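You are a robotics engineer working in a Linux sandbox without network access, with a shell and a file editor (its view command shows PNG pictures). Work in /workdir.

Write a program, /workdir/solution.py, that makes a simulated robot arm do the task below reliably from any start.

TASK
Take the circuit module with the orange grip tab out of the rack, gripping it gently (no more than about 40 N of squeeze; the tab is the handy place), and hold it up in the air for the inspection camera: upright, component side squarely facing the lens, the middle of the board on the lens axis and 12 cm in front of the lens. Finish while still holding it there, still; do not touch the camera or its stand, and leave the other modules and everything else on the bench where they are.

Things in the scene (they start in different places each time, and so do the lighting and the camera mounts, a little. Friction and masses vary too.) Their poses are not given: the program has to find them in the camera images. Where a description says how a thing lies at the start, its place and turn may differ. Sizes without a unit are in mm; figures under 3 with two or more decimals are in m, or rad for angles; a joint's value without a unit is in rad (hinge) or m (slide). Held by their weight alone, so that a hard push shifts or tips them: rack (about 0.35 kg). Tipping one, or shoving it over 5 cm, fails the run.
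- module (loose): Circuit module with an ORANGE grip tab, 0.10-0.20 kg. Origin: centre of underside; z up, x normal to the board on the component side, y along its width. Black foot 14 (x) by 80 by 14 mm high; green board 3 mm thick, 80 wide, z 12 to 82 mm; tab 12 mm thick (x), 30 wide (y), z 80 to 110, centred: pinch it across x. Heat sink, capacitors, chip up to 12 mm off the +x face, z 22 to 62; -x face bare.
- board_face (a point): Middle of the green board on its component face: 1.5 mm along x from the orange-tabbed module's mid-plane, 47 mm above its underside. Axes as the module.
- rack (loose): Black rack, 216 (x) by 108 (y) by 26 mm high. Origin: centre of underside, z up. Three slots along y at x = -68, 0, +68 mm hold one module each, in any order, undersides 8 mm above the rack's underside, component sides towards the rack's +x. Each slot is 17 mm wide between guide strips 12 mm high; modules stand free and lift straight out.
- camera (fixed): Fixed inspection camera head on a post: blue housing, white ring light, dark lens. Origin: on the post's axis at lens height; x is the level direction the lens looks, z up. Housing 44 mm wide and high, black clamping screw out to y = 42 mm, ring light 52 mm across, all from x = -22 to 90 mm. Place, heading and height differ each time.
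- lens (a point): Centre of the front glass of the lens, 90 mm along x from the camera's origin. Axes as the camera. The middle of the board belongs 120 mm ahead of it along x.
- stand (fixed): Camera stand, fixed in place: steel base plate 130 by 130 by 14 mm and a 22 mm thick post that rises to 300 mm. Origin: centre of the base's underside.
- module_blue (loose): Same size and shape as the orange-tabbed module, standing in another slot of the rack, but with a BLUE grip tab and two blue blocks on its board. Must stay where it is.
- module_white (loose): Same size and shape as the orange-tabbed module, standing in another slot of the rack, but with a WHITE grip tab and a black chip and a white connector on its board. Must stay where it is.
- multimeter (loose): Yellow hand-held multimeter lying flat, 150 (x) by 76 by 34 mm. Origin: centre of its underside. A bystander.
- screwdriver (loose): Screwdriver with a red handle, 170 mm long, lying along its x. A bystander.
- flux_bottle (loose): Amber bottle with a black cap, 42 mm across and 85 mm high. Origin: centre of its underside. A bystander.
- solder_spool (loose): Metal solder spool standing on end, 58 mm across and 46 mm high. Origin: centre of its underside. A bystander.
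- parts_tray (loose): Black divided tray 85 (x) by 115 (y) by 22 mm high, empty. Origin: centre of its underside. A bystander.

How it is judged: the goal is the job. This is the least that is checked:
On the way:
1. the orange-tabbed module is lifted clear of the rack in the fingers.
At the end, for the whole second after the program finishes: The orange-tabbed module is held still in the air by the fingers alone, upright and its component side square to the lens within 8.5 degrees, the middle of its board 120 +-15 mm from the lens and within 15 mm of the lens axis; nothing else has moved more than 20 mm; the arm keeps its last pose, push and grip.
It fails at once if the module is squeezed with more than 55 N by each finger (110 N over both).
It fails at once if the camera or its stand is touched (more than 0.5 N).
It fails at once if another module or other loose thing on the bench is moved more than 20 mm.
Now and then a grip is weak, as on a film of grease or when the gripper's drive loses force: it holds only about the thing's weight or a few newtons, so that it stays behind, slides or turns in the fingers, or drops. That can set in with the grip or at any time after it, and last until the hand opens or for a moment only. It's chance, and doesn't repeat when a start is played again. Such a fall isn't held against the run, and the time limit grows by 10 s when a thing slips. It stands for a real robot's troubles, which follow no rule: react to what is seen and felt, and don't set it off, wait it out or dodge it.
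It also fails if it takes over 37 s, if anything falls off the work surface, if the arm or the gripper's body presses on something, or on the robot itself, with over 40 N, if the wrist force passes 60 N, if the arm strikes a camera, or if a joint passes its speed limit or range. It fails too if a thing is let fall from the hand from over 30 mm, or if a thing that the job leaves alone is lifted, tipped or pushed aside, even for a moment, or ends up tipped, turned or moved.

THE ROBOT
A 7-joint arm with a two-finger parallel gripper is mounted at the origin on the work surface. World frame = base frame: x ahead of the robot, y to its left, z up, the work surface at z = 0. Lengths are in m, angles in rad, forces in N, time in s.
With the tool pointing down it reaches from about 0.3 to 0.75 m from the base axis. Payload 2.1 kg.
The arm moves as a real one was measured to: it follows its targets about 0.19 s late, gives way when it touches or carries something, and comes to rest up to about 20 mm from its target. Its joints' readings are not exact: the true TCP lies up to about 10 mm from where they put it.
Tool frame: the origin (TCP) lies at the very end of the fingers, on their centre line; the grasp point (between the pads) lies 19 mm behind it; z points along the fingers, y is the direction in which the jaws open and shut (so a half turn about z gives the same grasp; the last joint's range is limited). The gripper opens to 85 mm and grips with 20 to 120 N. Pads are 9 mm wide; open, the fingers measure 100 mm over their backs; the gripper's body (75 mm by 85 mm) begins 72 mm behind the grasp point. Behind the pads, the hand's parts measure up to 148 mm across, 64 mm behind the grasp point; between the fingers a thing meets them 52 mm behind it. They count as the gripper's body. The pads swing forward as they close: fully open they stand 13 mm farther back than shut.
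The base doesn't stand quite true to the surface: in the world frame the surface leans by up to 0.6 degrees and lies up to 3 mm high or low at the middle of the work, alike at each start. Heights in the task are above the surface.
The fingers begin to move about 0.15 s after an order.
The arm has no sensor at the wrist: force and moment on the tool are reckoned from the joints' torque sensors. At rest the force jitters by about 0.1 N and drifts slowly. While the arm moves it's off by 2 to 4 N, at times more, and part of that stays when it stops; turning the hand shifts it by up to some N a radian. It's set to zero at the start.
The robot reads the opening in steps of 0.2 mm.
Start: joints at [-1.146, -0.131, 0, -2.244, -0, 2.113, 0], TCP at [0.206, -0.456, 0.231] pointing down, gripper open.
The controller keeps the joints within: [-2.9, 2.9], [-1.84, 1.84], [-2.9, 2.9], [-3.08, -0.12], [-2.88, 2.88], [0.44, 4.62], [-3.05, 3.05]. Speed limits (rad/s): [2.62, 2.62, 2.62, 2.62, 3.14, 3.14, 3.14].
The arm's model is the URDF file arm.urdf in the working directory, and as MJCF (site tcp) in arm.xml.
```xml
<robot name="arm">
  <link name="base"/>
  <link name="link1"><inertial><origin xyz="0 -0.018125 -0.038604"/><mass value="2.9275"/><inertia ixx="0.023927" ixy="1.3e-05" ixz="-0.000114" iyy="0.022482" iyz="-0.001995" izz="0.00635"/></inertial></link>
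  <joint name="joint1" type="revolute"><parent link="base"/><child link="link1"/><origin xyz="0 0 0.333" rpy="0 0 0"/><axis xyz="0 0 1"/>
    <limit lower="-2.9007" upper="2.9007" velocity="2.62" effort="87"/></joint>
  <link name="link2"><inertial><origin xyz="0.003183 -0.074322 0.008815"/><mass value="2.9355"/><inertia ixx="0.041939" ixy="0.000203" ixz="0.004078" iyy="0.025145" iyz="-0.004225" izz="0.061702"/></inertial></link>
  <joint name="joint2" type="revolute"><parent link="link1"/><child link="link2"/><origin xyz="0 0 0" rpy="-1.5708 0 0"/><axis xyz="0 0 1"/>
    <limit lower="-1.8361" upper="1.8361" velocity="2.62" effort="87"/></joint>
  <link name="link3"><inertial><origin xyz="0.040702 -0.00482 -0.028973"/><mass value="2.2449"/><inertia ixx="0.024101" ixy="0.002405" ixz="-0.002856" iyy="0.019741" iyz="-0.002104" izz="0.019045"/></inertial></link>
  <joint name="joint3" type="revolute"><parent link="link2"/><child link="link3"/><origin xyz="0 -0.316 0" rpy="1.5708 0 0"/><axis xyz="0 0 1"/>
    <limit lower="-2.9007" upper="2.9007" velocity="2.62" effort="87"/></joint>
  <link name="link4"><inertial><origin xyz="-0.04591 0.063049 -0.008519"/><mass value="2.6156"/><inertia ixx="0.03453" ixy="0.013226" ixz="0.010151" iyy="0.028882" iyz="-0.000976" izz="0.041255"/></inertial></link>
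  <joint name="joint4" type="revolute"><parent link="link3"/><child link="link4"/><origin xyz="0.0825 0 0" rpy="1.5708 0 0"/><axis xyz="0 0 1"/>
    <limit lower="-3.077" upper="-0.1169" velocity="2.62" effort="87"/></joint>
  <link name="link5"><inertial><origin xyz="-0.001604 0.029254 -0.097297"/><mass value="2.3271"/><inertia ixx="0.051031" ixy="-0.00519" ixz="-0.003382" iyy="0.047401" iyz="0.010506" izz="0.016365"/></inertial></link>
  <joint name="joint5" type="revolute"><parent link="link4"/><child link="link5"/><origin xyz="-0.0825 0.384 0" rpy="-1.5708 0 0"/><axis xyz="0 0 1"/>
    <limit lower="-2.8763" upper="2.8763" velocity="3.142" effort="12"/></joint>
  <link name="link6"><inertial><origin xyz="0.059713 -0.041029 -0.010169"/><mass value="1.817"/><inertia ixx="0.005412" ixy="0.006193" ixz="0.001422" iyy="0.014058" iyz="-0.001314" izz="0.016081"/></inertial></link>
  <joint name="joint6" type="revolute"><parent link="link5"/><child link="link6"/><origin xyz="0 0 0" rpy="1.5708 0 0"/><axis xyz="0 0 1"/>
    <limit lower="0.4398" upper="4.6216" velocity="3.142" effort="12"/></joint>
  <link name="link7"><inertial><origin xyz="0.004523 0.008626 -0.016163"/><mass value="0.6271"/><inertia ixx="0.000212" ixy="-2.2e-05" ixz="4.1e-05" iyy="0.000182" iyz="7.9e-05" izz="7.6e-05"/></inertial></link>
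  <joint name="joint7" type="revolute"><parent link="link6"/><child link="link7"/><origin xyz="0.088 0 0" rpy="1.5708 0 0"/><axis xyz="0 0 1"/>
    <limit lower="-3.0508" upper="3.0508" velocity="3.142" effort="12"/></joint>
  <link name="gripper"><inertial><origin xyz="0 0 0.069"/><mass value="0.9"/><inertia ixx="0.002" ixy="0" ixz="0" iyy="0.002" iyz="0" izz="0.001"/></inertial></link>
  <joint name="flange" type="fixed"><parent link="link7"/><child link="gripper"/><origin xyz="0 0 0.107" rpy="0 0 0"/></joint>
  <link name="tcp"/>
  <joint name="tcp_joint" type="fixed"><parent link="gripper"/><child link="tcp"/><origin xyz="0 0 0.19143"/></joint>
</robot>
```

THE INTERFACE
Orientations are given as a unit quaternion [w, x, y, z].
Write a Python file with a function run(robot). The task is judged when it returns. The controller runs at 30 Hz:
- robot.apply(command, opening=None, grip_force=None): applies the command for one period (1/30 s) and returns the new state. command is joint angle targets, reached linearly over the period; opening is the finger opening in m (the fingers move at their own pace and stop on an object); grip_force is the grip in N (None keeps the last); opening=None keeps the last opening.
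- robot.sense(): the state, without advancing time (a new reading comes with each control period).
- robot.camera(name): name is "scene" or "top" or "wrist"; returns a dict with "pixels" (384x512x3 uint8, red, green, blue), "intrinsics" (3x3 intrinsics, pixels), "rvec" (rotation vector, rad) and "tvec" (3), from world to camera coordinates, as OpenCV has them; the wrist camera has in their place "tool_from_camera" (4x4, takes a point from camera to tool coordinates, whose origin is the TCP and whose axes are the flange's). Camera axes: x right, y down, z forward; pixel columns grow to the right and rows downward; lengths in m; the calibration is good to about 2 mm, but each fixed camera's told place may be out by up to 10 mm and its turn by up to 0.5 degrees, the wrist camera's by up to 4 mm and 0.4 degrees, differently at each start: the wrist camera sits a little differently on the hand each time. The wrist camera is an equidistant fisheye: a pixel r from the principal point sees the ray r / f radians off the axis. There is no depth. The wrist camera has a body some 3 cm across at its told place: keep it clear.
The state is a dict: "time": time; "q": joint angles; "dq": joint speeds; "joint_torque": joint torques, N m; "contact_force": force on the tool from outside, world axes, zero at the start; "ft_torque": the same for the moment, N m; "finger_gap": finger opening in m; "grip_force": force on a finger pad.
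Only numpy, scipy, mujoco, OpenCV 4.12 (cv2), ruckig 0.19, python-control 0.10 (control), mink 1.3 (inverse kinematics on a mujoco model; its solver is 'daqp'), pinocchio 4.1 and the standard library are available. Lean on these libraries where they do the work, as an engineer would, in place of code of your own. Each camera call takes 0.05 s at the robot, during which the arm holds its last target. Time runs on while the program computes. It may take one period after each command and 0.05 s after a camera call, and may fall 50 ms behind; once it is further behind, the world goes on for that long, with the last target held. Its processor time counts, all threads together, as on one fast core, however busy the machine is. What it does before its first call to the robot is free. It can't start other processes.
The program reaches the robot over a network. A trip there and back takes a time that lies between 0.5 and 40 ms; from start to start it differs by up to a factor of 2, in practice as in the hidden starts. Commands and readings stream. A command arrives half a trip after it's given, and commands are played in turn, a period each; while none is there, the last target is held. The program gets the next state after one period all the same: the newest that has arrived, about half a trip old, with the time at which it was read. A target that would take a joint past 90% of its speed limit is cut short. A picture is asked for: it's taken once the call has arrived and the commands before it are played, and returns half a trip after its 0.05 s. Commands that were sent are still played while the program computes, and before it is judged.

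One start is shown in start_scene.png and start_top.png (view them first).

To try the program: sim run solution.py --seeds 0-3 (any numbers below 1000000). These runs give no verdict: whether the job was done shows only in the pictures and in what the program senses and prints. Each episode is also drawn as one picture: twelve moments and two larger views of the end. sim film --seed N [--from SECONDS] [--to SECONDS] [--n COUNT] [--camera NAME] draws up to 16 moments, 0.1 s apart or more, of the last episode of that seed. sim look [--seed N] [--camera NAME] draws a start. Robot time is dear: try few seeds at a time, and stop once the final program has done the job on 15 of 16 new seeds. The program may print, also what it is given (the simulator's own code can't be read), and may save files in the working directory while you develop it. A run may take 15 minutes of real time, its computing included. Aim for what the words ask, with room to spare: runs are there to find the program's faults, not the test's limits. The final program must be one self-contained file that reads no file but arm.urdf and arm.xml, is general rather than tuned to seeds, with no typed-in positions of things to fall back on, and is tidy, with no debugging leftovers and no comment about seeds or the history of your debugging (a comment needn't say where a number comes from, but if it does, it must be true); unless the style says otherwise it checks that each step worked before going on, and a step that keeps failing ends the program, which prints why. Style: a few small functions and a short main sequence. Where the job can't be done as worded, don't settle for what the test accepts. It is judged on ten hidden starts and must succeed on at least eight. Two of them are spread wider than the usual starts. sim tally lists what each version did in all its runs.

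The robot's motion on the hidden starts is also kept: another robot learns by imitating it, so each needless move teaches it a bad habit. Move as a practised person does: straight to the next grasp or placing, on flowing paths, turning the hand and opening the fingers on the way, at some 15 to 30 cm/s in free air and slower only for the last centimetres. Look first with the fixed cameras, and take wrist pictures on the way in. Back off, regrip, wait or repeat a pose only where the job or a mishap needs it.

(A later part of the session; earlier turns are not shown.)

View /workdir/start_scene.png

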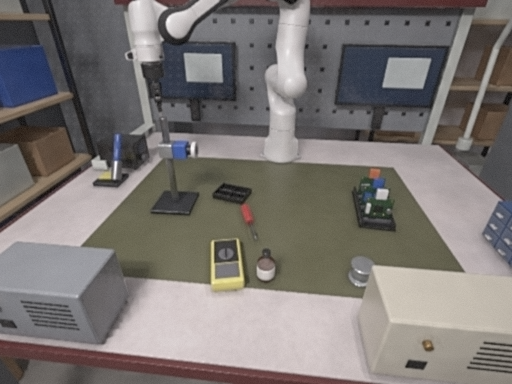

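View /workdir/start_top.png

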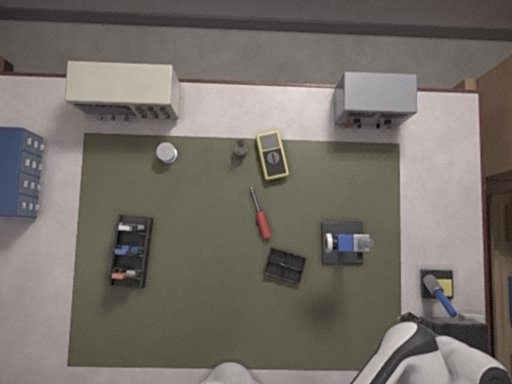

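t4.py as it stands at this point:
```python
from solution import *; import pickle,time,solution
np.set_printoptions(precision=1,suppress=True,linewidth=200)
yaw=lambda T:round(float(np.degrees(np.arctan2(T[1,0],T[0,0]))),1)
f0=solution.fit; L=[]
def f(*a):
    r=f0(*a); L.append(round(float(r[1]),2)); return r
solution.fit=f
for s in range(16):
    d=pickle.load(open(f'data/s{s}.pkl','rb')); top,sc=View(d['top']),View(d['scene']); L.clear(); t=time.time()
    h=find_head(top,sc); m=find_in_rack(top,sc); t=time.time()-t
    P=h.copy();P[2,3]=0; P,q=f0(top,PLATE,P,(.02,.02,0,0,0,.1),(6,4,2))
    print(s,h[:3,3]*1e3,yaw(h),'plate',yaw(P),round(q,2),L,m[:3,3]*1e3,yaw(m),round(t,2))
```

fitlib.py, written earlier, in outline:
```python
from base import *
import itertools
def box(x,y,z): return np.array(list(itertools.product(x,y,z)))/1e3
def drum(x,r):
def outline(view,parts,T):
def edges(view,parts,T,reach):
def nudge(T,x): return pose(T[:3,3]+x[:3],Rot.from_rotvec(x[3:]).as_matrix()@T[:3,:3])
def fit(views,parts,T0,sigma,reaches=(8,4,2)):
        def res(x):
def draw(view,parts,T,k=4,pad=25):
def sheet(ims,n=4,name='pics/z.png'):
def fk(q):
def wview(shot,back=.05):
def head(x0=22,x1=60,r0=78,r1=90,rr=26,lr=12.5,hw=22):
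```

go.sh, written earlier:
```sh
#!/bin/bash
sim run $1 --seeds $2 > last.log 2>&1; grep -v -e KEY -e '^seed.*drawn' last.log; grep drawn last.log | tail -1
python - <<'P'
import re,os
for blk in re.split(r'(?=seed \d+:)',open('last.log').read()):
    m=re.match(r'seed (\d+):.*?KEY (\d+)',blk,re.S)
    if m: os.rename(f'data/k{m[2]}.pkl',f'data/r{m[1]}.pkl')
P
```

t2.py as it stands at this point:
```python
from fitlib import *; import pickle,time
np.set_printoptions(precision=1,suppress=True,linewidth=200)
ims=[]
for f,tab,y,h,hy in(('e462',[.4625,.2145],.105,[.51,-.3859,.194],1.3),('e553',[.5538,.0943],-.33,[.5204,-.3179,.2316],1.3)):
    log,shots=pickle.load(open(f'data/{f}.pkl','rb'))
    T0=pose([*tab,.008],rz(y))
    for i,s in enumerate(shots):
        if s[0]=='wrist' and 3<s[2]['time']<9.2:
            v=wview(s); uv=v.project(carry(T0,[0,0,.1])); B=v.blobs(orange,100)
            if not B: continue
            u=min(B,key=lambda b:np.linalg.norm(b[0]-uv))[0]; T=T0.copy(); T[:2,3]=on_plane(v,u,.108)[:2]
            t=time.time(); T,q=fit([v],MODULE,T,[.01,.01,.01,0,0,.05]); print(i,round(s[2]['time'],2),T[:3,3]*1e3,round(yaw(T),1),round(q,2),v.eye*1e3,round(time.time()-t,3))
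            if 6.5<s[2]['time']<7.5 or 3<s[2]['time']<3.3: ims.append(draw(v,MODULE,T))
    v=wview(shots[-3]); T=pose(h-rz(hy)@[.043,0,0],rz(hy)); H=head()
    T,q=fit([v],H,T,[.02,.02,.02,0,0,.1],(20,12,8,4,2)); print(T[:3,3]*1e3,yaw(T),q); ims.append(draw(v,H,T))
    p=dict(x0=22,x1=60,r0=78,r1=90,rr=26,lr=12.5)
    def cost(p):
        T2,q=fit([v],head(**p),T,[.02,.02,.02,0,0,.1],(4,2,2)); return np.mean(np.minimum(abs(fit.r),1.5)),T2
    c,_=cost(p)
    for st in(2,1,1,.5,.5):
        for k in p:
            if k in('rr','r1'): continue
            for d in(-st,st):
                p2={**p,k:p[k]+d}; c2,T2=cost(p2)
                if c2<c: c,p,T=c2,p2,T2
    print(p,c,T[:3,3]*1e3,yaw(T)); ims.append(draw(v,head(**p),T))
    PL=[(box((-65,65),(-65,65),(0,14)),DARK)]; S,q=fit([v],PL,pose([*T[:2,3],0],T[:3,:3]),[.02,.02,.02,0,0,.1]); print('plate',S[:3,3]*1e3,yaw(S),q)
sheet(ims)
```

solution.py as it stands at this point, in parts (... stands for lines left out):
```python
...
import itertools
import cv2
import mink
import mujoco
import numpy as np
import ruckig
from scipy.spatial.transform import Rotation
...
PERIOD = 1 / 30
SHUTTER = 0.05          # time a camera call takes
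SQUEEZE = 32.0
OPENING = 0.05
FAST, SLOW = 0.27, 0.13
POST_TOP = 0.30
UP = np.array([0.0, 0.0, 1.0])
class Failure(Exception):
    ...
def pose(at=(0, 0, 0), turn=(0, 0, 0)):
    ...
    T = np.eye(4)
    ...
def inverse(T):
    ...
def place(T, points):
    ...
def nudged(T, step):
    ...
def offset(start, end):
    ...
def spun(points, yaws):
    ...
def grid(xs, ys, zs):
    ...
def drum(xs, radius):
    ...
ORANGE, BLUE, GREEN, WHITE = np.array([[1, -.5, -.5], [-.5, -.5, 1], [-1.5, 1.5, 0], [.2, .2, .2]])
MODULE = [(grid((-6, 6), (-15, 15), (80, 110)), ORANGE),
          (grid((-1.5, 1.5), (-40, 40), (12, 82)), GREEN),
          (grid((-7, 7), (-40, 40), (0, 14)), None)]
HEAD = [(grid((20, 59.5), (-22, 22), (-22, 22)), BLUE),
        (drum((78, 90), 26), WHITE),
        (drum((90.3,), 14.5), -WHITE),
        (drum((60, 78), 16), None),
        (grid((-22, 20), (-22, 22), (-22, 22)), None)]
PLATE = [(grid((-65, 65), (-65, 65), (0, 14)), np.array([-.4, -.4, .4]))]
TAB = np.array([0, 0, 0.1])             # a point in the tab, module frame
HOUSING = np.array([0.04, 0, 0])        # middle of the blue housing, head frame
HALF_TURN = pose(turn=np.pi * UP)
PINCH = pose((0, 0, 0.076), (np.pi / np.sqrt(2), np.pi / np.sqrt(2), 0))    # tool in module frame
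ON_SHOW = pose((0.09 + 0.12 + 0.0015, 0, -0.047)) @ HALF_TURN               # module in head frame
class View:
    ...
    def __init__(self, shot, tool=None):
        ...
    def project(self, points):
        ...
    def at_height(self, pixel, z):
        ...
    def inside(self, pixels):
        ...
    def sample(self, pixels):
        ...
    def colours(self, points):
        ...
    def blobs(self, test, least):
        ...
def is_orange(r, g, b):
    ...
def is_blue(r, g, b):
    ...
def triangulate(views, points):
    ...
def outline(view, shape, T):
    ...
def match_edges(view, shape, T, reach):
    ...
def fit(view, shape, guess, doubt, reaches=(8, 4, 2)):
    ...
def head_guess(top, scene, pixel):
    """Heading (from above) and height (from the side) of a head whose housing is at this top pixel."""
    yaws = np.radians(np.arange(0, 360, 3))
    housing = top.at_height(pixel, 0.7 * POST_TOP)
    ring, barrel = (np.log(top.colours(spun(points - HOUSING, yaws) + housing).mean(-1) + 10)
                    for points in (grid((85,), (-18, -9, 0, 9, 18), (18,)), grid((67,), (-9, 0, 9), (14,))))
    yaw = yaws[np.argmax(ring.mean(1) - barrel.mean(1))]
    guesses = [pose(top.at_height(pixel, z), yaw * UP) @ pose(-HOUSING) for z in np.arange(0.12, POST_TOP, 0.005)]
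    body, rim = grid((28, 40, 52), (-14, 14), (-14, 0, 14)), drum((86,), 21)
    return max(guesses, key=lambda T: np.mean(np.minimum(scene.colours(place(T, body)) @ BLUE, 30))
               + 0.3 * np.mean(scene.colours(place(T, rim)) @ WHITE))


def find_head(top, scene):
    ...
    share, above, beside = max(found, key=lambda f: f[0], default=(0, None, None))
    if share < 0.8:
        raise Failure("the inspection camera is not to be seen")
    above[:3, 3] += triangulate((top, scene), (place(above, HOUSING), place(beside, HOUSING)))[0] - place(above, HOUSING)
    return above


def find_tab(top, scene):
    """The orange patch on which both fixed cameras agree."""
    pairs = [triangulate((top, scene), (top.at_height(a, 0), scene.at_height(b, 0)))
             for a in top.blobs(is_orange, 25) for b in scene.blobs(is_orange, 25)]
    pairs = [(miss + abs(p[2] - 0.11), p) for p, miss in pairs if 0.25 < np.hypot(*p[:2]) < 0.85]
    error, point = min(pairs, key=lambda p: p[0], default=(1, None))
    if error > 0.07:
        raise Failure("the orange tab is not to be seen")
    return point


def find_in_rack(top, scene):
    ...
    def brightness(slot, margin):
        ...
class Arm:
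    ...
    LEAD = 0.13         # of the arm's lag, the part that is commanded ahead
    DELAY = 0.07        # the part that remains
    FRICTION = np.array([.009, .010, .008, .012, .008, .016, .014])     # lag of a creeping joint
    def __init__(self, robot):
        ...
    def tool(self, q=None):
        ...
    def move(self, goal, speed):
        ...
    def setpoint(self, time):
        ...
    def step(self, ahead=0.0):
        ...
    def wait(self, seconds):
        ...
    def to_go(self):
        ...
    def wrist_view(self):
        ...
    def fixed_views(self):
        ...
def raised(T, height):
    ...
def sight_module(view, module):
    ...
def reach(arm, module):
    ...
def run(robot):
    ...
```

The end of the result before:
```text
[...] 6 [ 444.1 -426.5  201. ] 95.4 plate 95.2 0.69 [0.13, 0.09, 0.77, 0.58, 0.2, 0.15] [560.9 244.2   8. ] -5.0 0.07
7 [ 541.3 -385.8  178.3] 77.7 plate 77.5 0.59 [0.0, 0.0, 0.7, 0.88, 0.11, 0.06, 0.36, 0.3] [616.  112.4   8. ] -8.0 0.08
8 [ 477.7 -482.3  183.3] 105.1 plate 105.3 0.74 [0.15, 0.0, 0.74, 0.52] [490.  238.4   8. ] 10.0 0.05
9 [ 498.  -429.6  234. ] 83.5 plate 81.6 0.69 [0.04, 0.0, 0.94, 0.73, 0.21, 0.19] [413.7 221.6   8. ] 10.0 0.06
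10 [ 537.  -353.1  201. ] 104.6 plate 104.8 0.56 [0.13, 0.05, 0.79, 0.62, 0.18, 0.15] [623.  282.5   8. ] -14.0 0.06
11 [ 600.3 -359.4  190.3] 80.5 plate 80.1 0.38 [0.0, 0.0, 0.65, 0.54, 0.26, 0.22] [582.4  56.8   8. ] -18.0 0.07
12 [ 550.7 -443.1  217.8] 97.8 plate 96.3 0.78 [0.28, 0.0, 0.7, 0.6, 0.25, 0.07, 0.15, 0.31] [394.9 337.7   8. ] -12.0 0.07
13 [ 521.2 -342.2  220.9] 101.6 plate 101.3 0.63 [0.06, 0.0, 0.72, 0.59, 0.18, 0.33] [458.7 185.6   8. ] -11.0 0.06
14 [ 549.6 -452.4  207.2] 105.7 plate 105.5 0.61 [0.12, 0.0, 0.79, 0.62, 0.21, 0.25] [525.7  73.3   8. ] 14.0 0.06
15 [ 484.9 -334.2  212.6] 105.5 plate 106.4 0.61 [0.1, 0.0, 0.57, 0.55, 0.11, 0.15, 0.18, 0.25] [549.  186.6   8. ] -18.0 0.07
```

```bash
cd /workdir; python - <<'E'
s=open('solution.py').read()
a=s.index('    guesses = [pose(top.at_height(pixel, z)'); b=s.index('def find_tab')
s=s[:a]+'''    heights = np.arange(0.12, POST_TOP, 0.005)
    spots = np.array([top.at_height(pixel, z) + slack * scene.pose[:3, 0]
                      for z in heights for slack in np.linspace(-0.024, 0.024, 9)])
    body, rim = (scene.colours(spun(points - HOUSING, [yaw]) + spots[:, None])
                 for points in (grid((28, 40, 52), (-14, 14), (-14, 0, 14)), drum((86,), 21)))
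    best = np.argmax(np.minimum(body @ BLUE, 30).mean(1) + 0.3 * (rim @ WHITE).mean(1))
    return [pose(at, yaw * UP) @ pose(-HOUSING) for at in (top.at_height(pixel, spots[best, 2]), spots[best])]


def find_head(top, scene):
    """Pose of the inspection camera: the blue patch that best bears out its shape in both views."""
    found = []
    for pixel in top.blobs(is_blue, 100):
        if 0.25 < np.hypot(*top.at_height(pixel, 0.7 * POST_TOP)[:2]) < 0.95:
            above, beside = head_guess(top, scene, pixel)
            above, share = fit(top, HEAD, above, (.01, .01, 0, 0, 0, .15), (4, 3, 2))
            beside[:3, :3] = above[:3, :3]
            beside, other = fit(scene, HEAD, beside, (.01, .01, .01, 0, 0, .02), (6, 4, 3, 2))
            found.append((share + other, above, beside))
    share, above, beside = max(found, key=lambda f: f[0], default=(0, None, None))
    if share < 0.8:
        raise Failure("the inspection camera is not to be seen")
    housing, _ = triangulate((top, scene), (place(above, HOUSING), place(beside, HOUSING)))
    above[:3, 3] += housing - place(above, HOUSING)
    return above


'''+s[b:]
open('solution.py','w').write(s)
E
python t4.py; ./go.sh dev.py 0,3
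```

```text
0 [ 508.7 -356.8  222.8] 72.3 plate 72.2 0.54 [0.0, 0.0, 0.63, 0.76, 0.18, 0.3] [554.2  95.    8. ] -19.0 0.07
1 [ 550.  -385.5  218.3] 82.8 plate 81.6 0.69 [0.04, 0.0, 0.71, 0.69, 0.21, 0.13] [513.9 146.6   8. ] 21.0 0.08
2 [ 583.5 -406.9  217.4] 86.0 plate 85.8 0.57 [0.85, 0.69, 0.15, 0.0, 0.18, 0.23] [599.9 252.7   8. ] -17.0 0.07
3 [ 498.9 -422.4  187.2] 72.9 plate 71.6 0.57 [0.0, 0.0, 0.8, 0.77, 0.29, 0.22, 0.18, 0.05] [462.1 213.5   8. ] 6.0 0.09
4 [ 579.2 -420.7  186.2] 101.0 plate 97.9 0.76 [0.04, 0.08, 0.67, 0.54, 0.23, 0.38] [541.4  99.9   8. ] -18.0 0.07
5 [ 474.1 -343.2  176.9] 92.7 plate 92.7 0.65 [0.04, 0.0, 0.7, 0.88, 0.09, 0.08] [626.5 188.5   8. ] -8.0 0.08
6 [ 444.1 -426.4  201.3] 95.4 plate 95.2 0.67 [0.13, 0.17, 0.77, 0.61, 0.2, 0.2] [560.9 244.2   8. ] -5.0 0.07
7 [ 541.3 -386.   178.2] 77.7 plate 77.5 0.65 [0.0, 0.0, 0.65, 0.85, 0.15, 0.15, 0.34, 0.21] [616.  112.4   8. ] -8.0 0.09
8 [ 477.7 -482.2  183.4] 105.1 plate 105.3 0.72 [0.15, 0.0, 0.77, 0.52] [490.  238.4   8. ] 10.0 0.06
9 [ 497.7 -429.5  233.9] 83.2 plate 81.5 0.7 [0.04, 0.0, 0.94, 0.76, 0.21, 0.05] [413.7 221.6   8. ] 10.0 0.08
10 [ 537.1 -353.1  201.5] 104.7 plate 104.9 0.54 [0.13, 0.0, 0.79, 0.55, 0.18, 0.08] [623.  282.5   8. ] -14.0 0.08
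11 [ 600.3 -359.5  190.2] 80.4 plate 81.3 0.34 [0.0, 0.0, 0.65, 0.61, 0.26, 0.16] [582.4  56.8   8. ] -18.0 0.08
12 [ 550.7 -443.3  217.8] 97.8 plate 96.3 0.8 [0.28, 0.0, 0.71, 0.6, 0.31, 0.07, 0.18, 0.31] [394.9 337.7   8. ] -12.0 0.09
13 [ 521.2 -342.2  221.3] 101.6 plate 101.3 0.61 [0.06, 0.0, 0.72, 0.55, 0.15, 0.05] [458.7 185.6   8. ] -11.0 0.07
14 [ 549.6 -452.6  207.6] 105.5 plate 105.4 0.56 [0.1, 0.04, 0.81, 0.64, 0.18, 0.23] [525.7  73.3   8. ] 14.0 0.07
15 [ 484.8 -334.3  213.6] 105.5 plate 106.2 0.61 [0.1, 0.0, 0.57, 0.48, 0.11, 0.12, 0.21, 0.11] [549.  186.6   8. ] -18.0 0.09
seed 0: ran (10.45 s, 0.07 s of it while the program computed)
  peaks (forces smoothed over 0.04 s; joint_speed as a share of its limit): {'wrist_N': 3.37, 'joint_speed': 0.36}
  printed:
      mod 0.74 [555.   93.2   6.8] [520.3  49.2 203.2]
      mod 0.81 [553.7  92.   10.2] [551.4  89.9 197.1]
      mod 0.86 [551.4  90.8  11.3] [554.5  85.6 163.9]
      mod 0.88 [552.2  93.   11.9] [550.6  84.6 125.9]
      mod 0.80 [551.8  93.6  11.8] [549.8  84.6  96.2]
      mod 0.86 [551.6  94.3  12. ] [549.5  93.4  78.1]
      mod 0.81 [551.6  93.9  12.9] [553.3  94.1  84.5]
    [-0.00117383 -0.00112997  0.00330001  0.00103581  0.00095401  0.00142681]
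      head 0.61 [  0.2 -19.1 -11.   -0.    0.  -16.2] 0.033
      head 0.89 [-1.8  0.6 -0.9 -0.   0.  -6.5] 0.016
      head 0.93 [-0.5  0.5 -0.1 -0.   0.  -0.2] 0.004
      head 0.91 [-0.2  0.6  0.1 -0.   0.   0.2] 0.005
seed 3: ran (10.7 s, 0.09 s of it while the program computed)
  peaks (forces smoothed over 0.04 s; joint_speed as a share of its limit): {'wrist_N': 3.21, 'joint_speed': 0.29}
  printed:
      mod 0.63 [469.2 214.    8.1] [442.7 161.8 210.6]
      mod 0.81 [468.2 211.6  12.6] [464.7 209.1 202.8]
      mod 0.81 [467.5 211.1  12.8] [473.1 208.7 169. ]
      mod 0.85 [467.1 211.5  14.9] [467.6 203.1 128.3]
      mod 0.85 [466.7 212.4  14.3] [467.9 203.5  98.6]
      mod 0.79 [466.3 213.7  13.3] [466.3 207.8  82.2]
      mod 0.83 [466.6 213.5  13.7] [468.9 208.9  87. ]
    [-0.0017166   0.00234462  0.00367737  0.00103356 -0.00145562 -0.00179662]
      head 0.76 [ -1.9 -13.8   3.5  -0.    0.  -32.6] 0.009
      head 0.75 [ -1.7 -11.7   3.9  -0.    0.  -29.1] 0.008
2 run
seed 3 drawn, picture: /workdir/pics/film_22_3.png
```

View /workdir/pics/film_22_3.png

```bash
cd /workdir; cat > pl.py <<'E'
import pickle,sys,numpy as np,cv2
from fitlib import fk
log,shots=pickle.load(open(f'data/r{sys.argv[1]}.pkl','rb'))
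np.set_printoptions(precision=1,suppress=True,linewidth=200)
t0,t1,k=(float(x) for x in (sys.argv[2:]+['0','99','3'][len(sys.argv)-2:]))
for i,(c,s,o) in enumerate(log):
    if i%k==0 and t0<s['time']<t1:
        p=fk(s['q'])[:3,3]; v=(fk(s['q']+1e-3*s['dq'])[:3,3]-p)*1e6
        print('%.2f'%s['time'],p*1e3,v.round(),s['contact_force'],'%.1f %.1f'%(s['finger_gap']*1e3,s['grip_force']))
E
python pl.py 0; python - <<'E'
import pickle,cv2,numpy as np
ims=[]
for r in(0,3):
    log,shots=pickle.load(open(f'data/r{r}.pkl','rb'))
    for i in (8,9,12,-3):
        ims.append(cv2.resize(shots[i][1]['pixels'][110:350,176:346,::-1],None,fx=3,fy=3,interpolation=cv2.INTER_CUBIC))
cv2.imwrite('pics/z.png',np.vstack([np.hstack(ims[:4]),np.hstack(ims[4:])]))
E
```

View /workdir/pics/z.png

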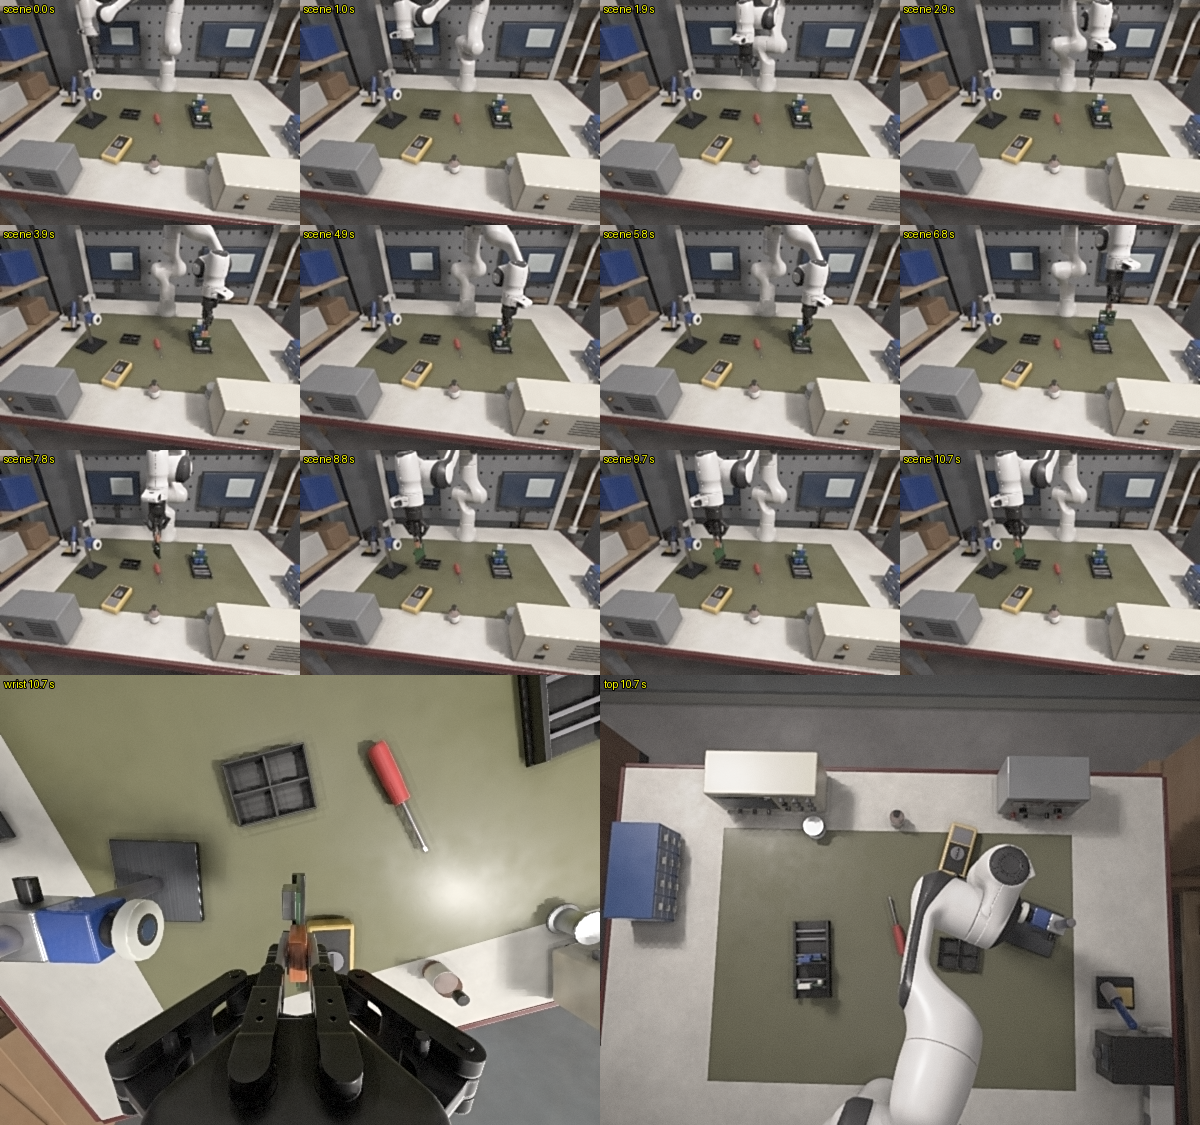

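```text
0.22 [ 205.2 -453.5  227.7] [1. 0. 0.] [-0.  -0.1  0.1] 85.4 0.0
0.32 [ 205.1 -453.1  227.3] [ -2.  14. -14.] [-0.8 -1.2  0.9] 85.4 0.0
0.42 [ 206.5 -449.9  224.8] [ 32.  47. -31.] [-1.2 -1.5 -0.1] 74.6 0.0
0.52 [ 211.6 -444.2  222. ] [ 70.  71. -22.] [-2.2 -1.4 -0.8] 59.5 0.0
0.62 [ 220.4 -435.   220.7] [103. 117.  -6.] [-2.3 -1.9 -0.5] 50.1 0.0
0.72 [ 231.9 -420.3  220.6] [127. 180.   3.] [-2.1 -1.  -1.7] 49.9 0.0
0.82 [ 245.5 -399.3  220.8] [144. 235.   2.] [-3.  -0.8  0.4] 49.9 0.0
0.92 [ 260.3 -374.3  220.8] [150. 261.  -2.] [-2.9 -1.6 -0.5] 49.9 0.0
1.02 [ 275.  -348.3  220.4] [142. 255.  -5.] [-3.8 -1.  -0.3] 49.9 0.0
1.12 [ 288.4 -323.9  219.8] [127. 233.  -7.] [-4.9 -0.8 -0.8] 49.9 0.0
1.22 [ 300.7 -301.6  219. ] [122. 217.  -9.] [-4.3 -1.5 -0.8] 49.9 0.0
1.32 [ 313.3 -280.2  218.2] [131. 214.  -6.] [-6.2 -1.1 -1.3] 49.9 0.0
1.42 [ 327.1 -258.4  217.6] [143. 223.  -5.] [-7.  -2.1 -0.7] 49.9 0.0
1.52 [ 341.7 -235.7  217.1] [148. 231.  -5.] [-7.3 -2.7  0.3] 49.9 0.0
1.62 [ 356.4 -212.4  216.6] [141. 235.  -5.] [-6.3 -3.9  0. ] 49.9 0.0
1.72 [ 369.7 -188.8  215.8] [138. 230.  -8.] [-7.  -3.  -1.3] 49.9 0.0
1.82 [ 384.7 -166.7  215.9] [152. 218.   8.] [-7.6 -4.  -1.1] 49.9 0.0
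1.92 [ 399.4 -144.8  216.7] [141. 221.   6.] [-7.8 -4.3 -0.7] 49.9 0.0
2.02 [ 413.2 -122.5  216.8] [138. 223.  -6.] [-9.3 -4.8 -0.4] 49.9 0.0
2.12 [ 427.2 -100.3  215.7] [142. 223. -16.] [-9.7 -6.2 -0.6] 49.9 0.0
2.22 [441.6 -77.9 213.9] [146. 225. -18.] [-10.1  -7.3  -1.4] 49.9 0.0
2.32 [456.2 -55.3 212.2] [146. 226. -15.] [-9.  -7.7 -0.7] 49.9 0.0
2.42 [470.8 -32.7 211. ] [146. 226. -12.] [-8.9 -8.  -0.3] 49.9 0.0
2.52 [485.5 -10.2 209.9] [147. 225. -11.] [-8.7 -8.5 -0.1] 49.9 0.0
2.62 [500.1  12.3 208.5] [142. 224. -21.] [-8.5 -8.6 -0.1] 49.9 0.0
2.72 [512.6  34.5 205.5] [115. 218. -34.] [-9.1 -8.8 -1. ] 49.9 0.0
2.87 [530.7  65.2 201.4] [127. 190. -19.] [ -8.2 -10.9  -0.5] 49.9 0.0
2.97 [542.1  81.  199.4] [101. 123. -22.] [-7.6 -9.  -0.6] 49.9 0.0
3.07 [551.1  89.1 196.7] [ 84.  41. -32.] [-6.7 -9.9 -0.3] 49.9 0.0
3.22 [559.8  89.4 187.3] [   5.  -24. -105.] [-6.4 -9.6  3.2] 49.9 0.0
3.32 [556.8  86.7 171.9] [ -47.  -24. -185.] [-6.9 -9.9  1.8] 49.9 0.0
3.48 [551.2  84.8 144.2] [ -27.   -4. -146.] [-7.3 -9.8  0.2] 49.9 0.0
3.58 [550.3  84.6 132.2] [   3.   -1. -101.] [-7.6 -9.7  0.1] 49.9 0.0
3.73 [550.7  84.2 118.2] [ -2.  -4. -99.] [ -7.1 -10.1   0.5] 49.9 0.0
3.83 [550.   84.  107.9] [  -4.   -1. -110.] [-7.1 -9.9  1.1] 49.9 0.0
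3.92 [549.9  85.   96.5] [   1.   26. -115.] [ -8.3 -10.2   0.8] 49.9 0.0
4.08 [550.1  91.2  81.8] [ -5.  39. -71.] [ -7.1 -10.1  -0.2] 49.9 0.0
4.17 [549.5  93.5  78.1] [-2.  7.  1.] [-6.8 -9.7 -0.4] 49.9 0.0
4.33 [551.6  93.8  81. ] [18.  3. 28.] [ -8.3 -10.4  -2.1] 49.9 0.0
4.42 [552.8  94.1  83.4] [ 8.  2. 18.] [ -7.7 -10.   -2.1] 49.9 0.0
4.58 [553.4  94.2  84.6] [ 1. -0.  0.] [ -7.4 -10.5  -1.2] 49.9 0.0
4.68 [553.4  94.1  84.6] [-1.  0. -1.] [ -7.9 -10.6  -1.2] 49.9 0.0
4.78 [553.4  94.   84.6] [ 0. -2.  0.] [ -7.9 -10.5  -1.6] 39.0 0.0
4.88 [553.5  93.7  84.7] [ 1. -4.  1.] [ -7.8 -10.3  -1.6] 24.2 0.0
4.98 [553.8  93.4  85.2] [ 5. -3. 10.] [ -7.7 -10.2  -3.3] 11.0 33.8
5.08 [553.9  93.2  85.4] [ 1. -1.  1.] [ -8.  -10.1  -3.5] 11.0 33.8
5.18 [553.9  93.1  85.4] [ 0. -0.  0.] [ -8.1 -10.3  -3.2] 11.0 33.8
5.28 [553.9  93.1  85.4] [-1. -0. -1.] [ -8.  -10.5  -2.9] 11.0 33.8
5.43 [553.9  93.   85.4] [-0. -0.  1.] [ -7.9 -10.3  -3.1] 11.0 33.8
5.53 [552.8  92.8  86.4] [-28.  -5.  27.] [ -6.7 -10.5  -4.7] 11.0 33.8
5.68 [553.4  92.6  99.7] [ 31.   5. 145.] [ -7.9 -11.3  -5. ] 11.0 33.8
5.78 [556.1  93.2 116.8] [ 20.   7. 199.] [ -6.7 -10.1  -4.6] 11.0 33.8
5.94 [555.8  93.7 151.6] [-19.  -0. 234.] [ -6.3 -10.6  -4.5] 11.0 33.8
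6.04 [553.9  93.5 173.5] [-27.  -4. 206.] [ -7.4 -10.6  -3.4] 11.0 33.8
6.14 [551.4  93.1 193.2] [-22.  -4. 187.] [-6.4 -9.9 -2.7] 11.0 33.8
6.29 [549.6  92.7 219. ] [ -2.  -3. 148.] [-6.9 -9.4 -2.8] 11.0 33.8
6.39 [550.2  91.1 231.4] [ 14. -36.  97.] [-7.2 -9.5 -3. ] 11.0 33.8
6.49 [552.1  84.  237.9] [  23. -101.   31.] [-7.8 -8.2 -1.8] 11.0 33.8
6.64 [554.4  65.5 238.6] [  10. -130.   -1.] [-7.8 -7.1 -2.4] 11.0 33.8
6.74 [555.5  51.  238.4] [  13. -160.   -0.] [-9.4 -6.5 -1.9] 11.0 33.8
6.84 [556.7  33.  238.4] [  11. -200.   -0.] [-8.5 -5.8 -3.2] 11.0 33.8
7.00 [557.2  -2.3 238.2] [ -10. -221.   -3.] [-8.4 -5.  -2.8] 11.0 33.8
7.10 [555.8 -24.6 237.1] [ -11. -220.  -19.] [-8.9 -4.1 -2. ] 11.0 33.8
7.20 [556.2 -45.9 235.7] [  18. -206.   -6.] [-8.1 -2.6 -2.6] 11.0 33.8
7.35 [560.3 -76.4 237. ] [  27. -194.   19.] [-7.5 -2.2 -2.4] 11.0 33.8
7.45 [562.7 -96.1 239.6] [  21. -201.   30.] [-6.9 -2.2 -3.5] 11.0 33.8
7.55 [ 564.6 -116.1  242.6] [  17. -196.   28.] [-7.1 -0.2 -2.2] 11.0 33.8
7.70 [ 566.9 -142.6  245.7] [  15. -144.   10.] [-6.1 -0.7 -2.8] 11.0 33.8
7.80 [ 568.7 -153.9  245.9] [ 22. -84.  -7.] [-6.5 -0.9 -1.9] 11.0 33.8
7.90 [ 571.1 -160.4  244.4] [ 24. -49. -22.] [-5.9  0.5 -1.8] 11.0 33.8
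8.05 [ 574.9 -167.8  240.9] [ 34. -55. -21.] [-5.6  1.3 -1.7] 11.0 33.8
8.15 [ 578.3 -173.3  238.5] [ 22. -49. -27.] [-5.9 -0.1 -1.5] 11.0 33.8
8.25 [ 579.  -176.8  236. ] [ -4. -19. -20.] [-6.5 -1.1 -1.2] 11.0 33.8
8.41 [ 579.2 -176.6  235.4] [ 9. 15.  5.] [-6.9 -0.5 -1.4] 11.0 33.8
8.51 [ 580.1 -175.2  235.9] [ 7. 12.  5.] [-5.4 -0.4 -2.1] 11.0 33.8
8.61 [ 580.5 -174.8  236.2] [-1. -3.  0.] [-5.9 -1.  -2.3] 11.0 33.8
8.76 [ 580.3 -175.4  236.2] [-1. -3.  0.] [-5.6 -0.7 -2.5] 11.0 33.8
8.86 [ 580.2 -175.7  236.2] [-1. -3.  0.] [-5.7 -0.5 -2.1] 11.0 33.8
8.96 [ 580.1 -176.1  236.2] [-1. -4.  0.] [-6.  -0.8 -2.2] 11.0 33.8
```

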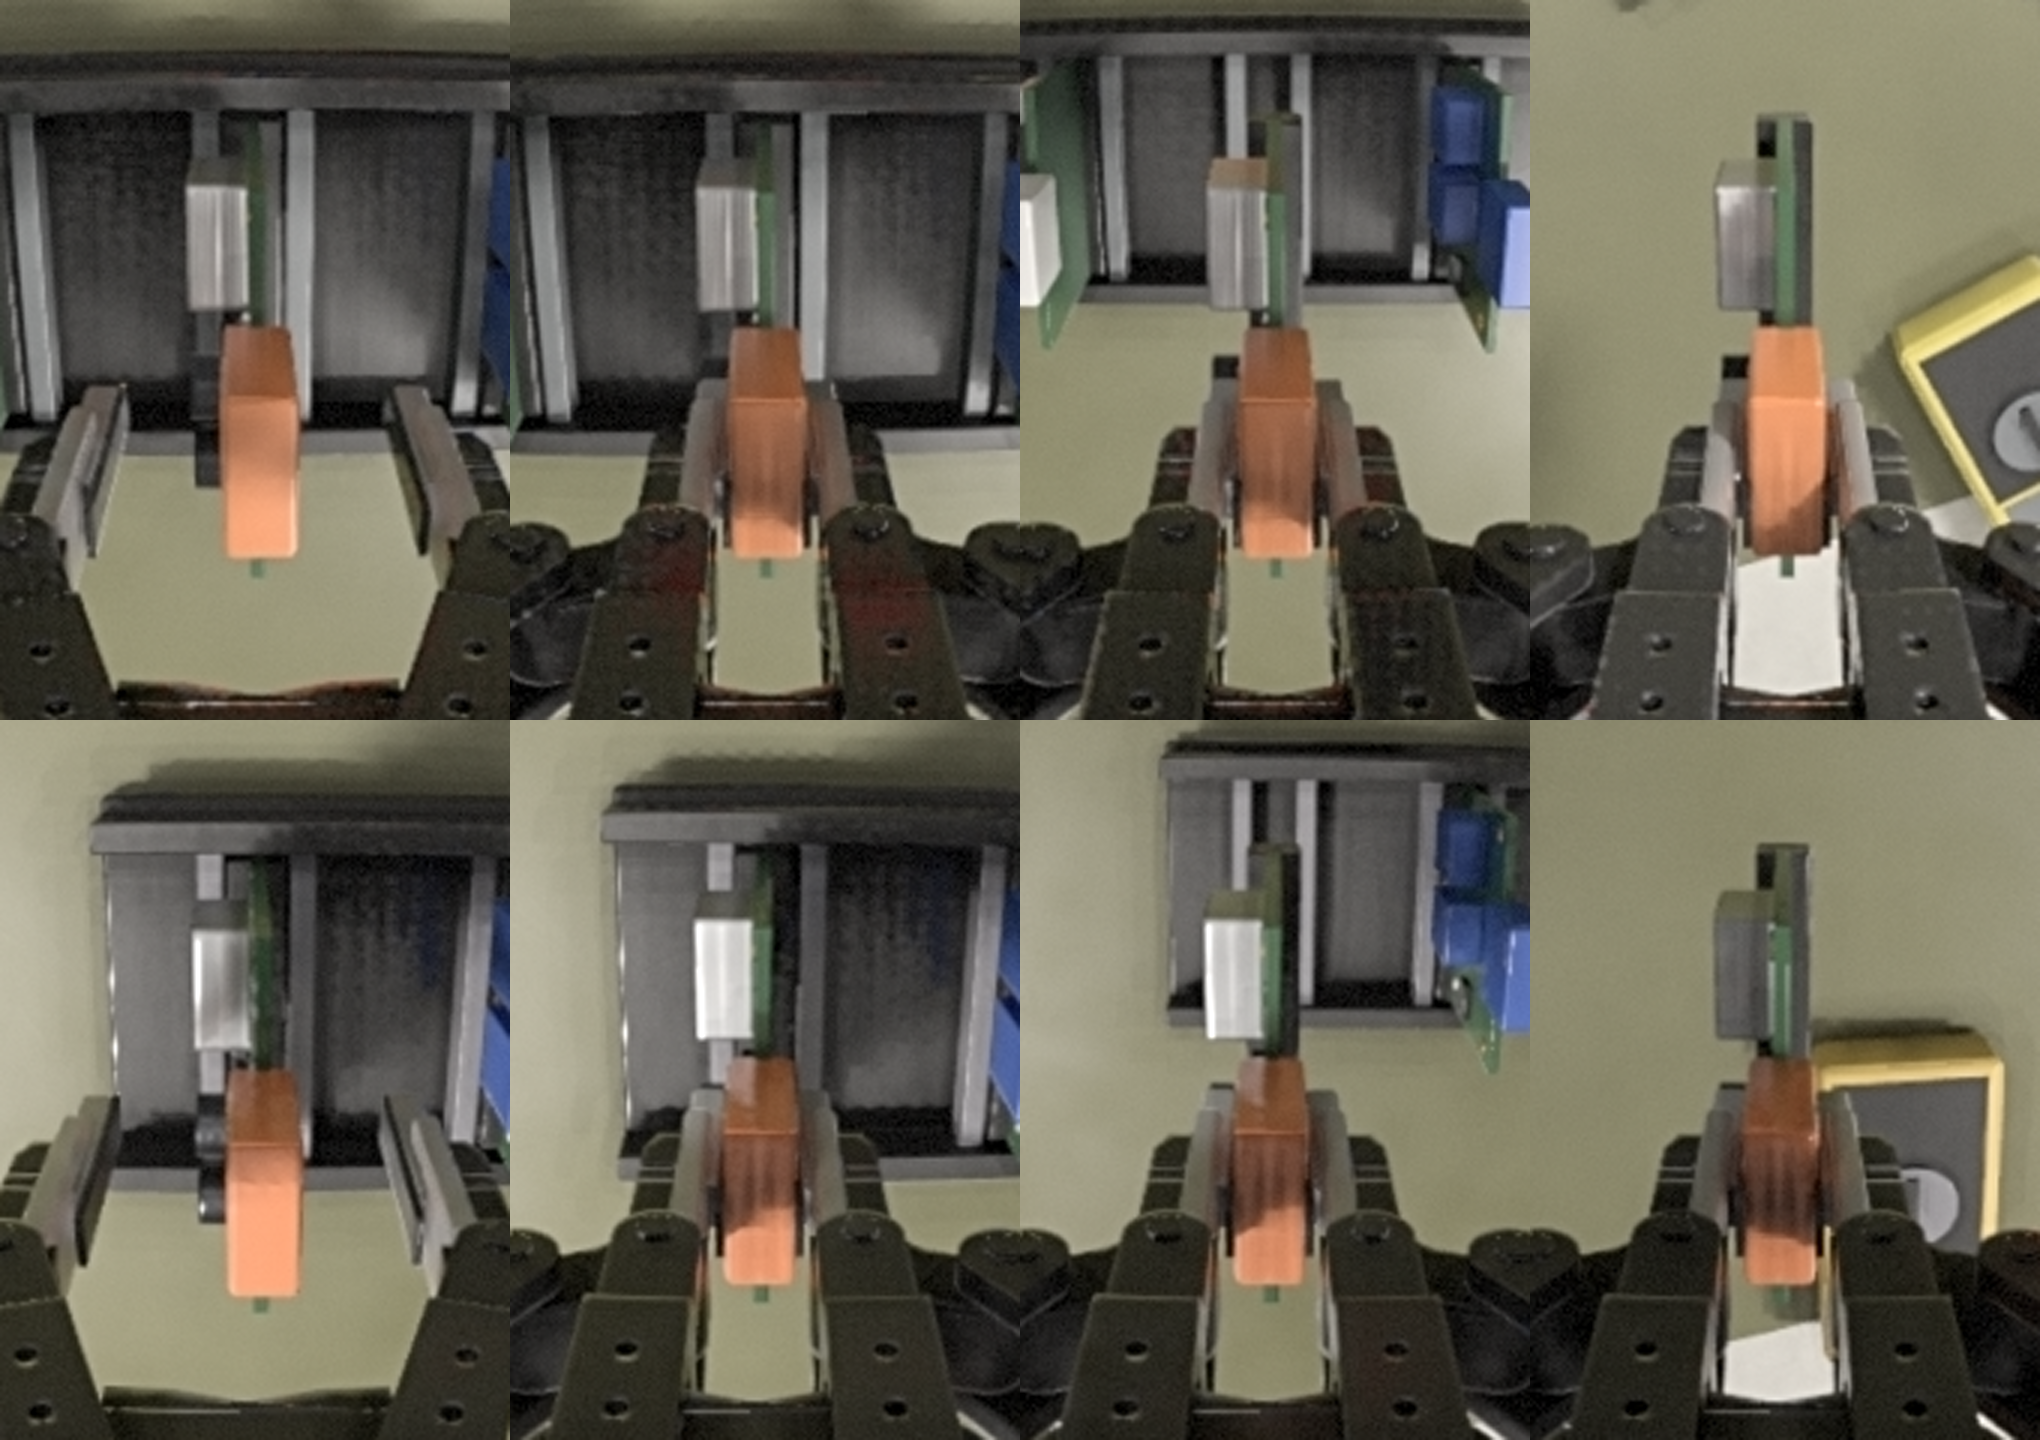

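```bash
cd /workdir; cat > ident.py <<'E'
import pickle,numpy as np,mujoco
from scipy.optimize import least_squares
np.set_printoptions(precision=3,suppress=True,linewidth=200)
m=mujoco.MjModel.from_xml_path('arm.xml'); m.opt.gravity[:]=0; d=mujoco.MjData(m)
rows=[]
for f in('e462','e553','r0','r3'):
    log,shots=pickle.load(open(f'data/{f}.pkl','rb'))
    c=np.array([l[0] for l in log]);q=np.array([l[1]['q'] for l in log]);v=np.array([l[1]['dq'] for l in log]);t=np.array([l[1]['time'] for l in log])
    for i in range(3,len(t)-2):
        if np.ptp(t[i-3:i+2])>.14 or (f[0]=='r' and t[i]>4.7): continue
        d.qpos[:]=q[i]; d.qvel[:]=v[i]; d.qacc[:]=(v[i+1]-v[i-1])/(t[i+1]-t[i-1]); mujoco.mj_inverse(m,d)
        J=np.zeros((6,7)); mujoco.mj_jacBody(m,d,J[:3],J[3:],m.body('gripper').id)
        rows.append((d.qfrc_inverse.copy(),J,c[i]-q[i],c[i]-c[i-1],v[i]))
tau,J,e,dc,v=(np.array(x) for x in zip(*rows))
Kq=np.array([40,30,50,25,35,25,10.]);Dq=np.array([4,6,5,5,3,2,1.])
def res(x):
    lag,kx,kr,dx,dr=x[:5]; F=x[5:12]; b=x[12:19]; kq=x[19:26]; dq=x[26:33]
    ee=e-lag*dc
    w=np.einsum('nij,nj->ni',J,ee)*np.repeat([kx,kr],3)-np.einsum('nij,nj->ni',J,v)*np.repeat([dx,dr],3)
    r=np.einsum('nij,ni->nj',J,w)+kq*ee-dq*v-F*np.sign(v)+b-tau
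    return np.r_[(r*(abs(v)>.02)).ravel(),(kq/Kq-1)*3,(dq/Dq-1)*3,b*.3,(F-.5)*.3]
s=least_squares(res,np.r_[1,750,15,37,2,np.ones(7)*.5,np.zeros(7),Kq,Dq],x_scale='jac'); x=s.x
print(x[:5],x[5:12],x[12:19],x[19:26],x[26:33],np.std(s.fun),np.std(tau),sep='\n'); np.save('data/id.npy',x)
E
python ident.py
```

```text
[  1.594 346.417  13.587  37.138   1.991]
[0.71  0.83  0.66  0.695 0.5   0.526 0.373]
[ 0.119  1.449  0.16  -1.398 -0.    -0.346 -0.001]
[34.3   24.902 48.954 20.328 35.    19.92   8.56 ]
[4.835 6.103 4.973 5.182 3.    2.156 1.095]
0.08303276232709958
0.4643451269374571
```

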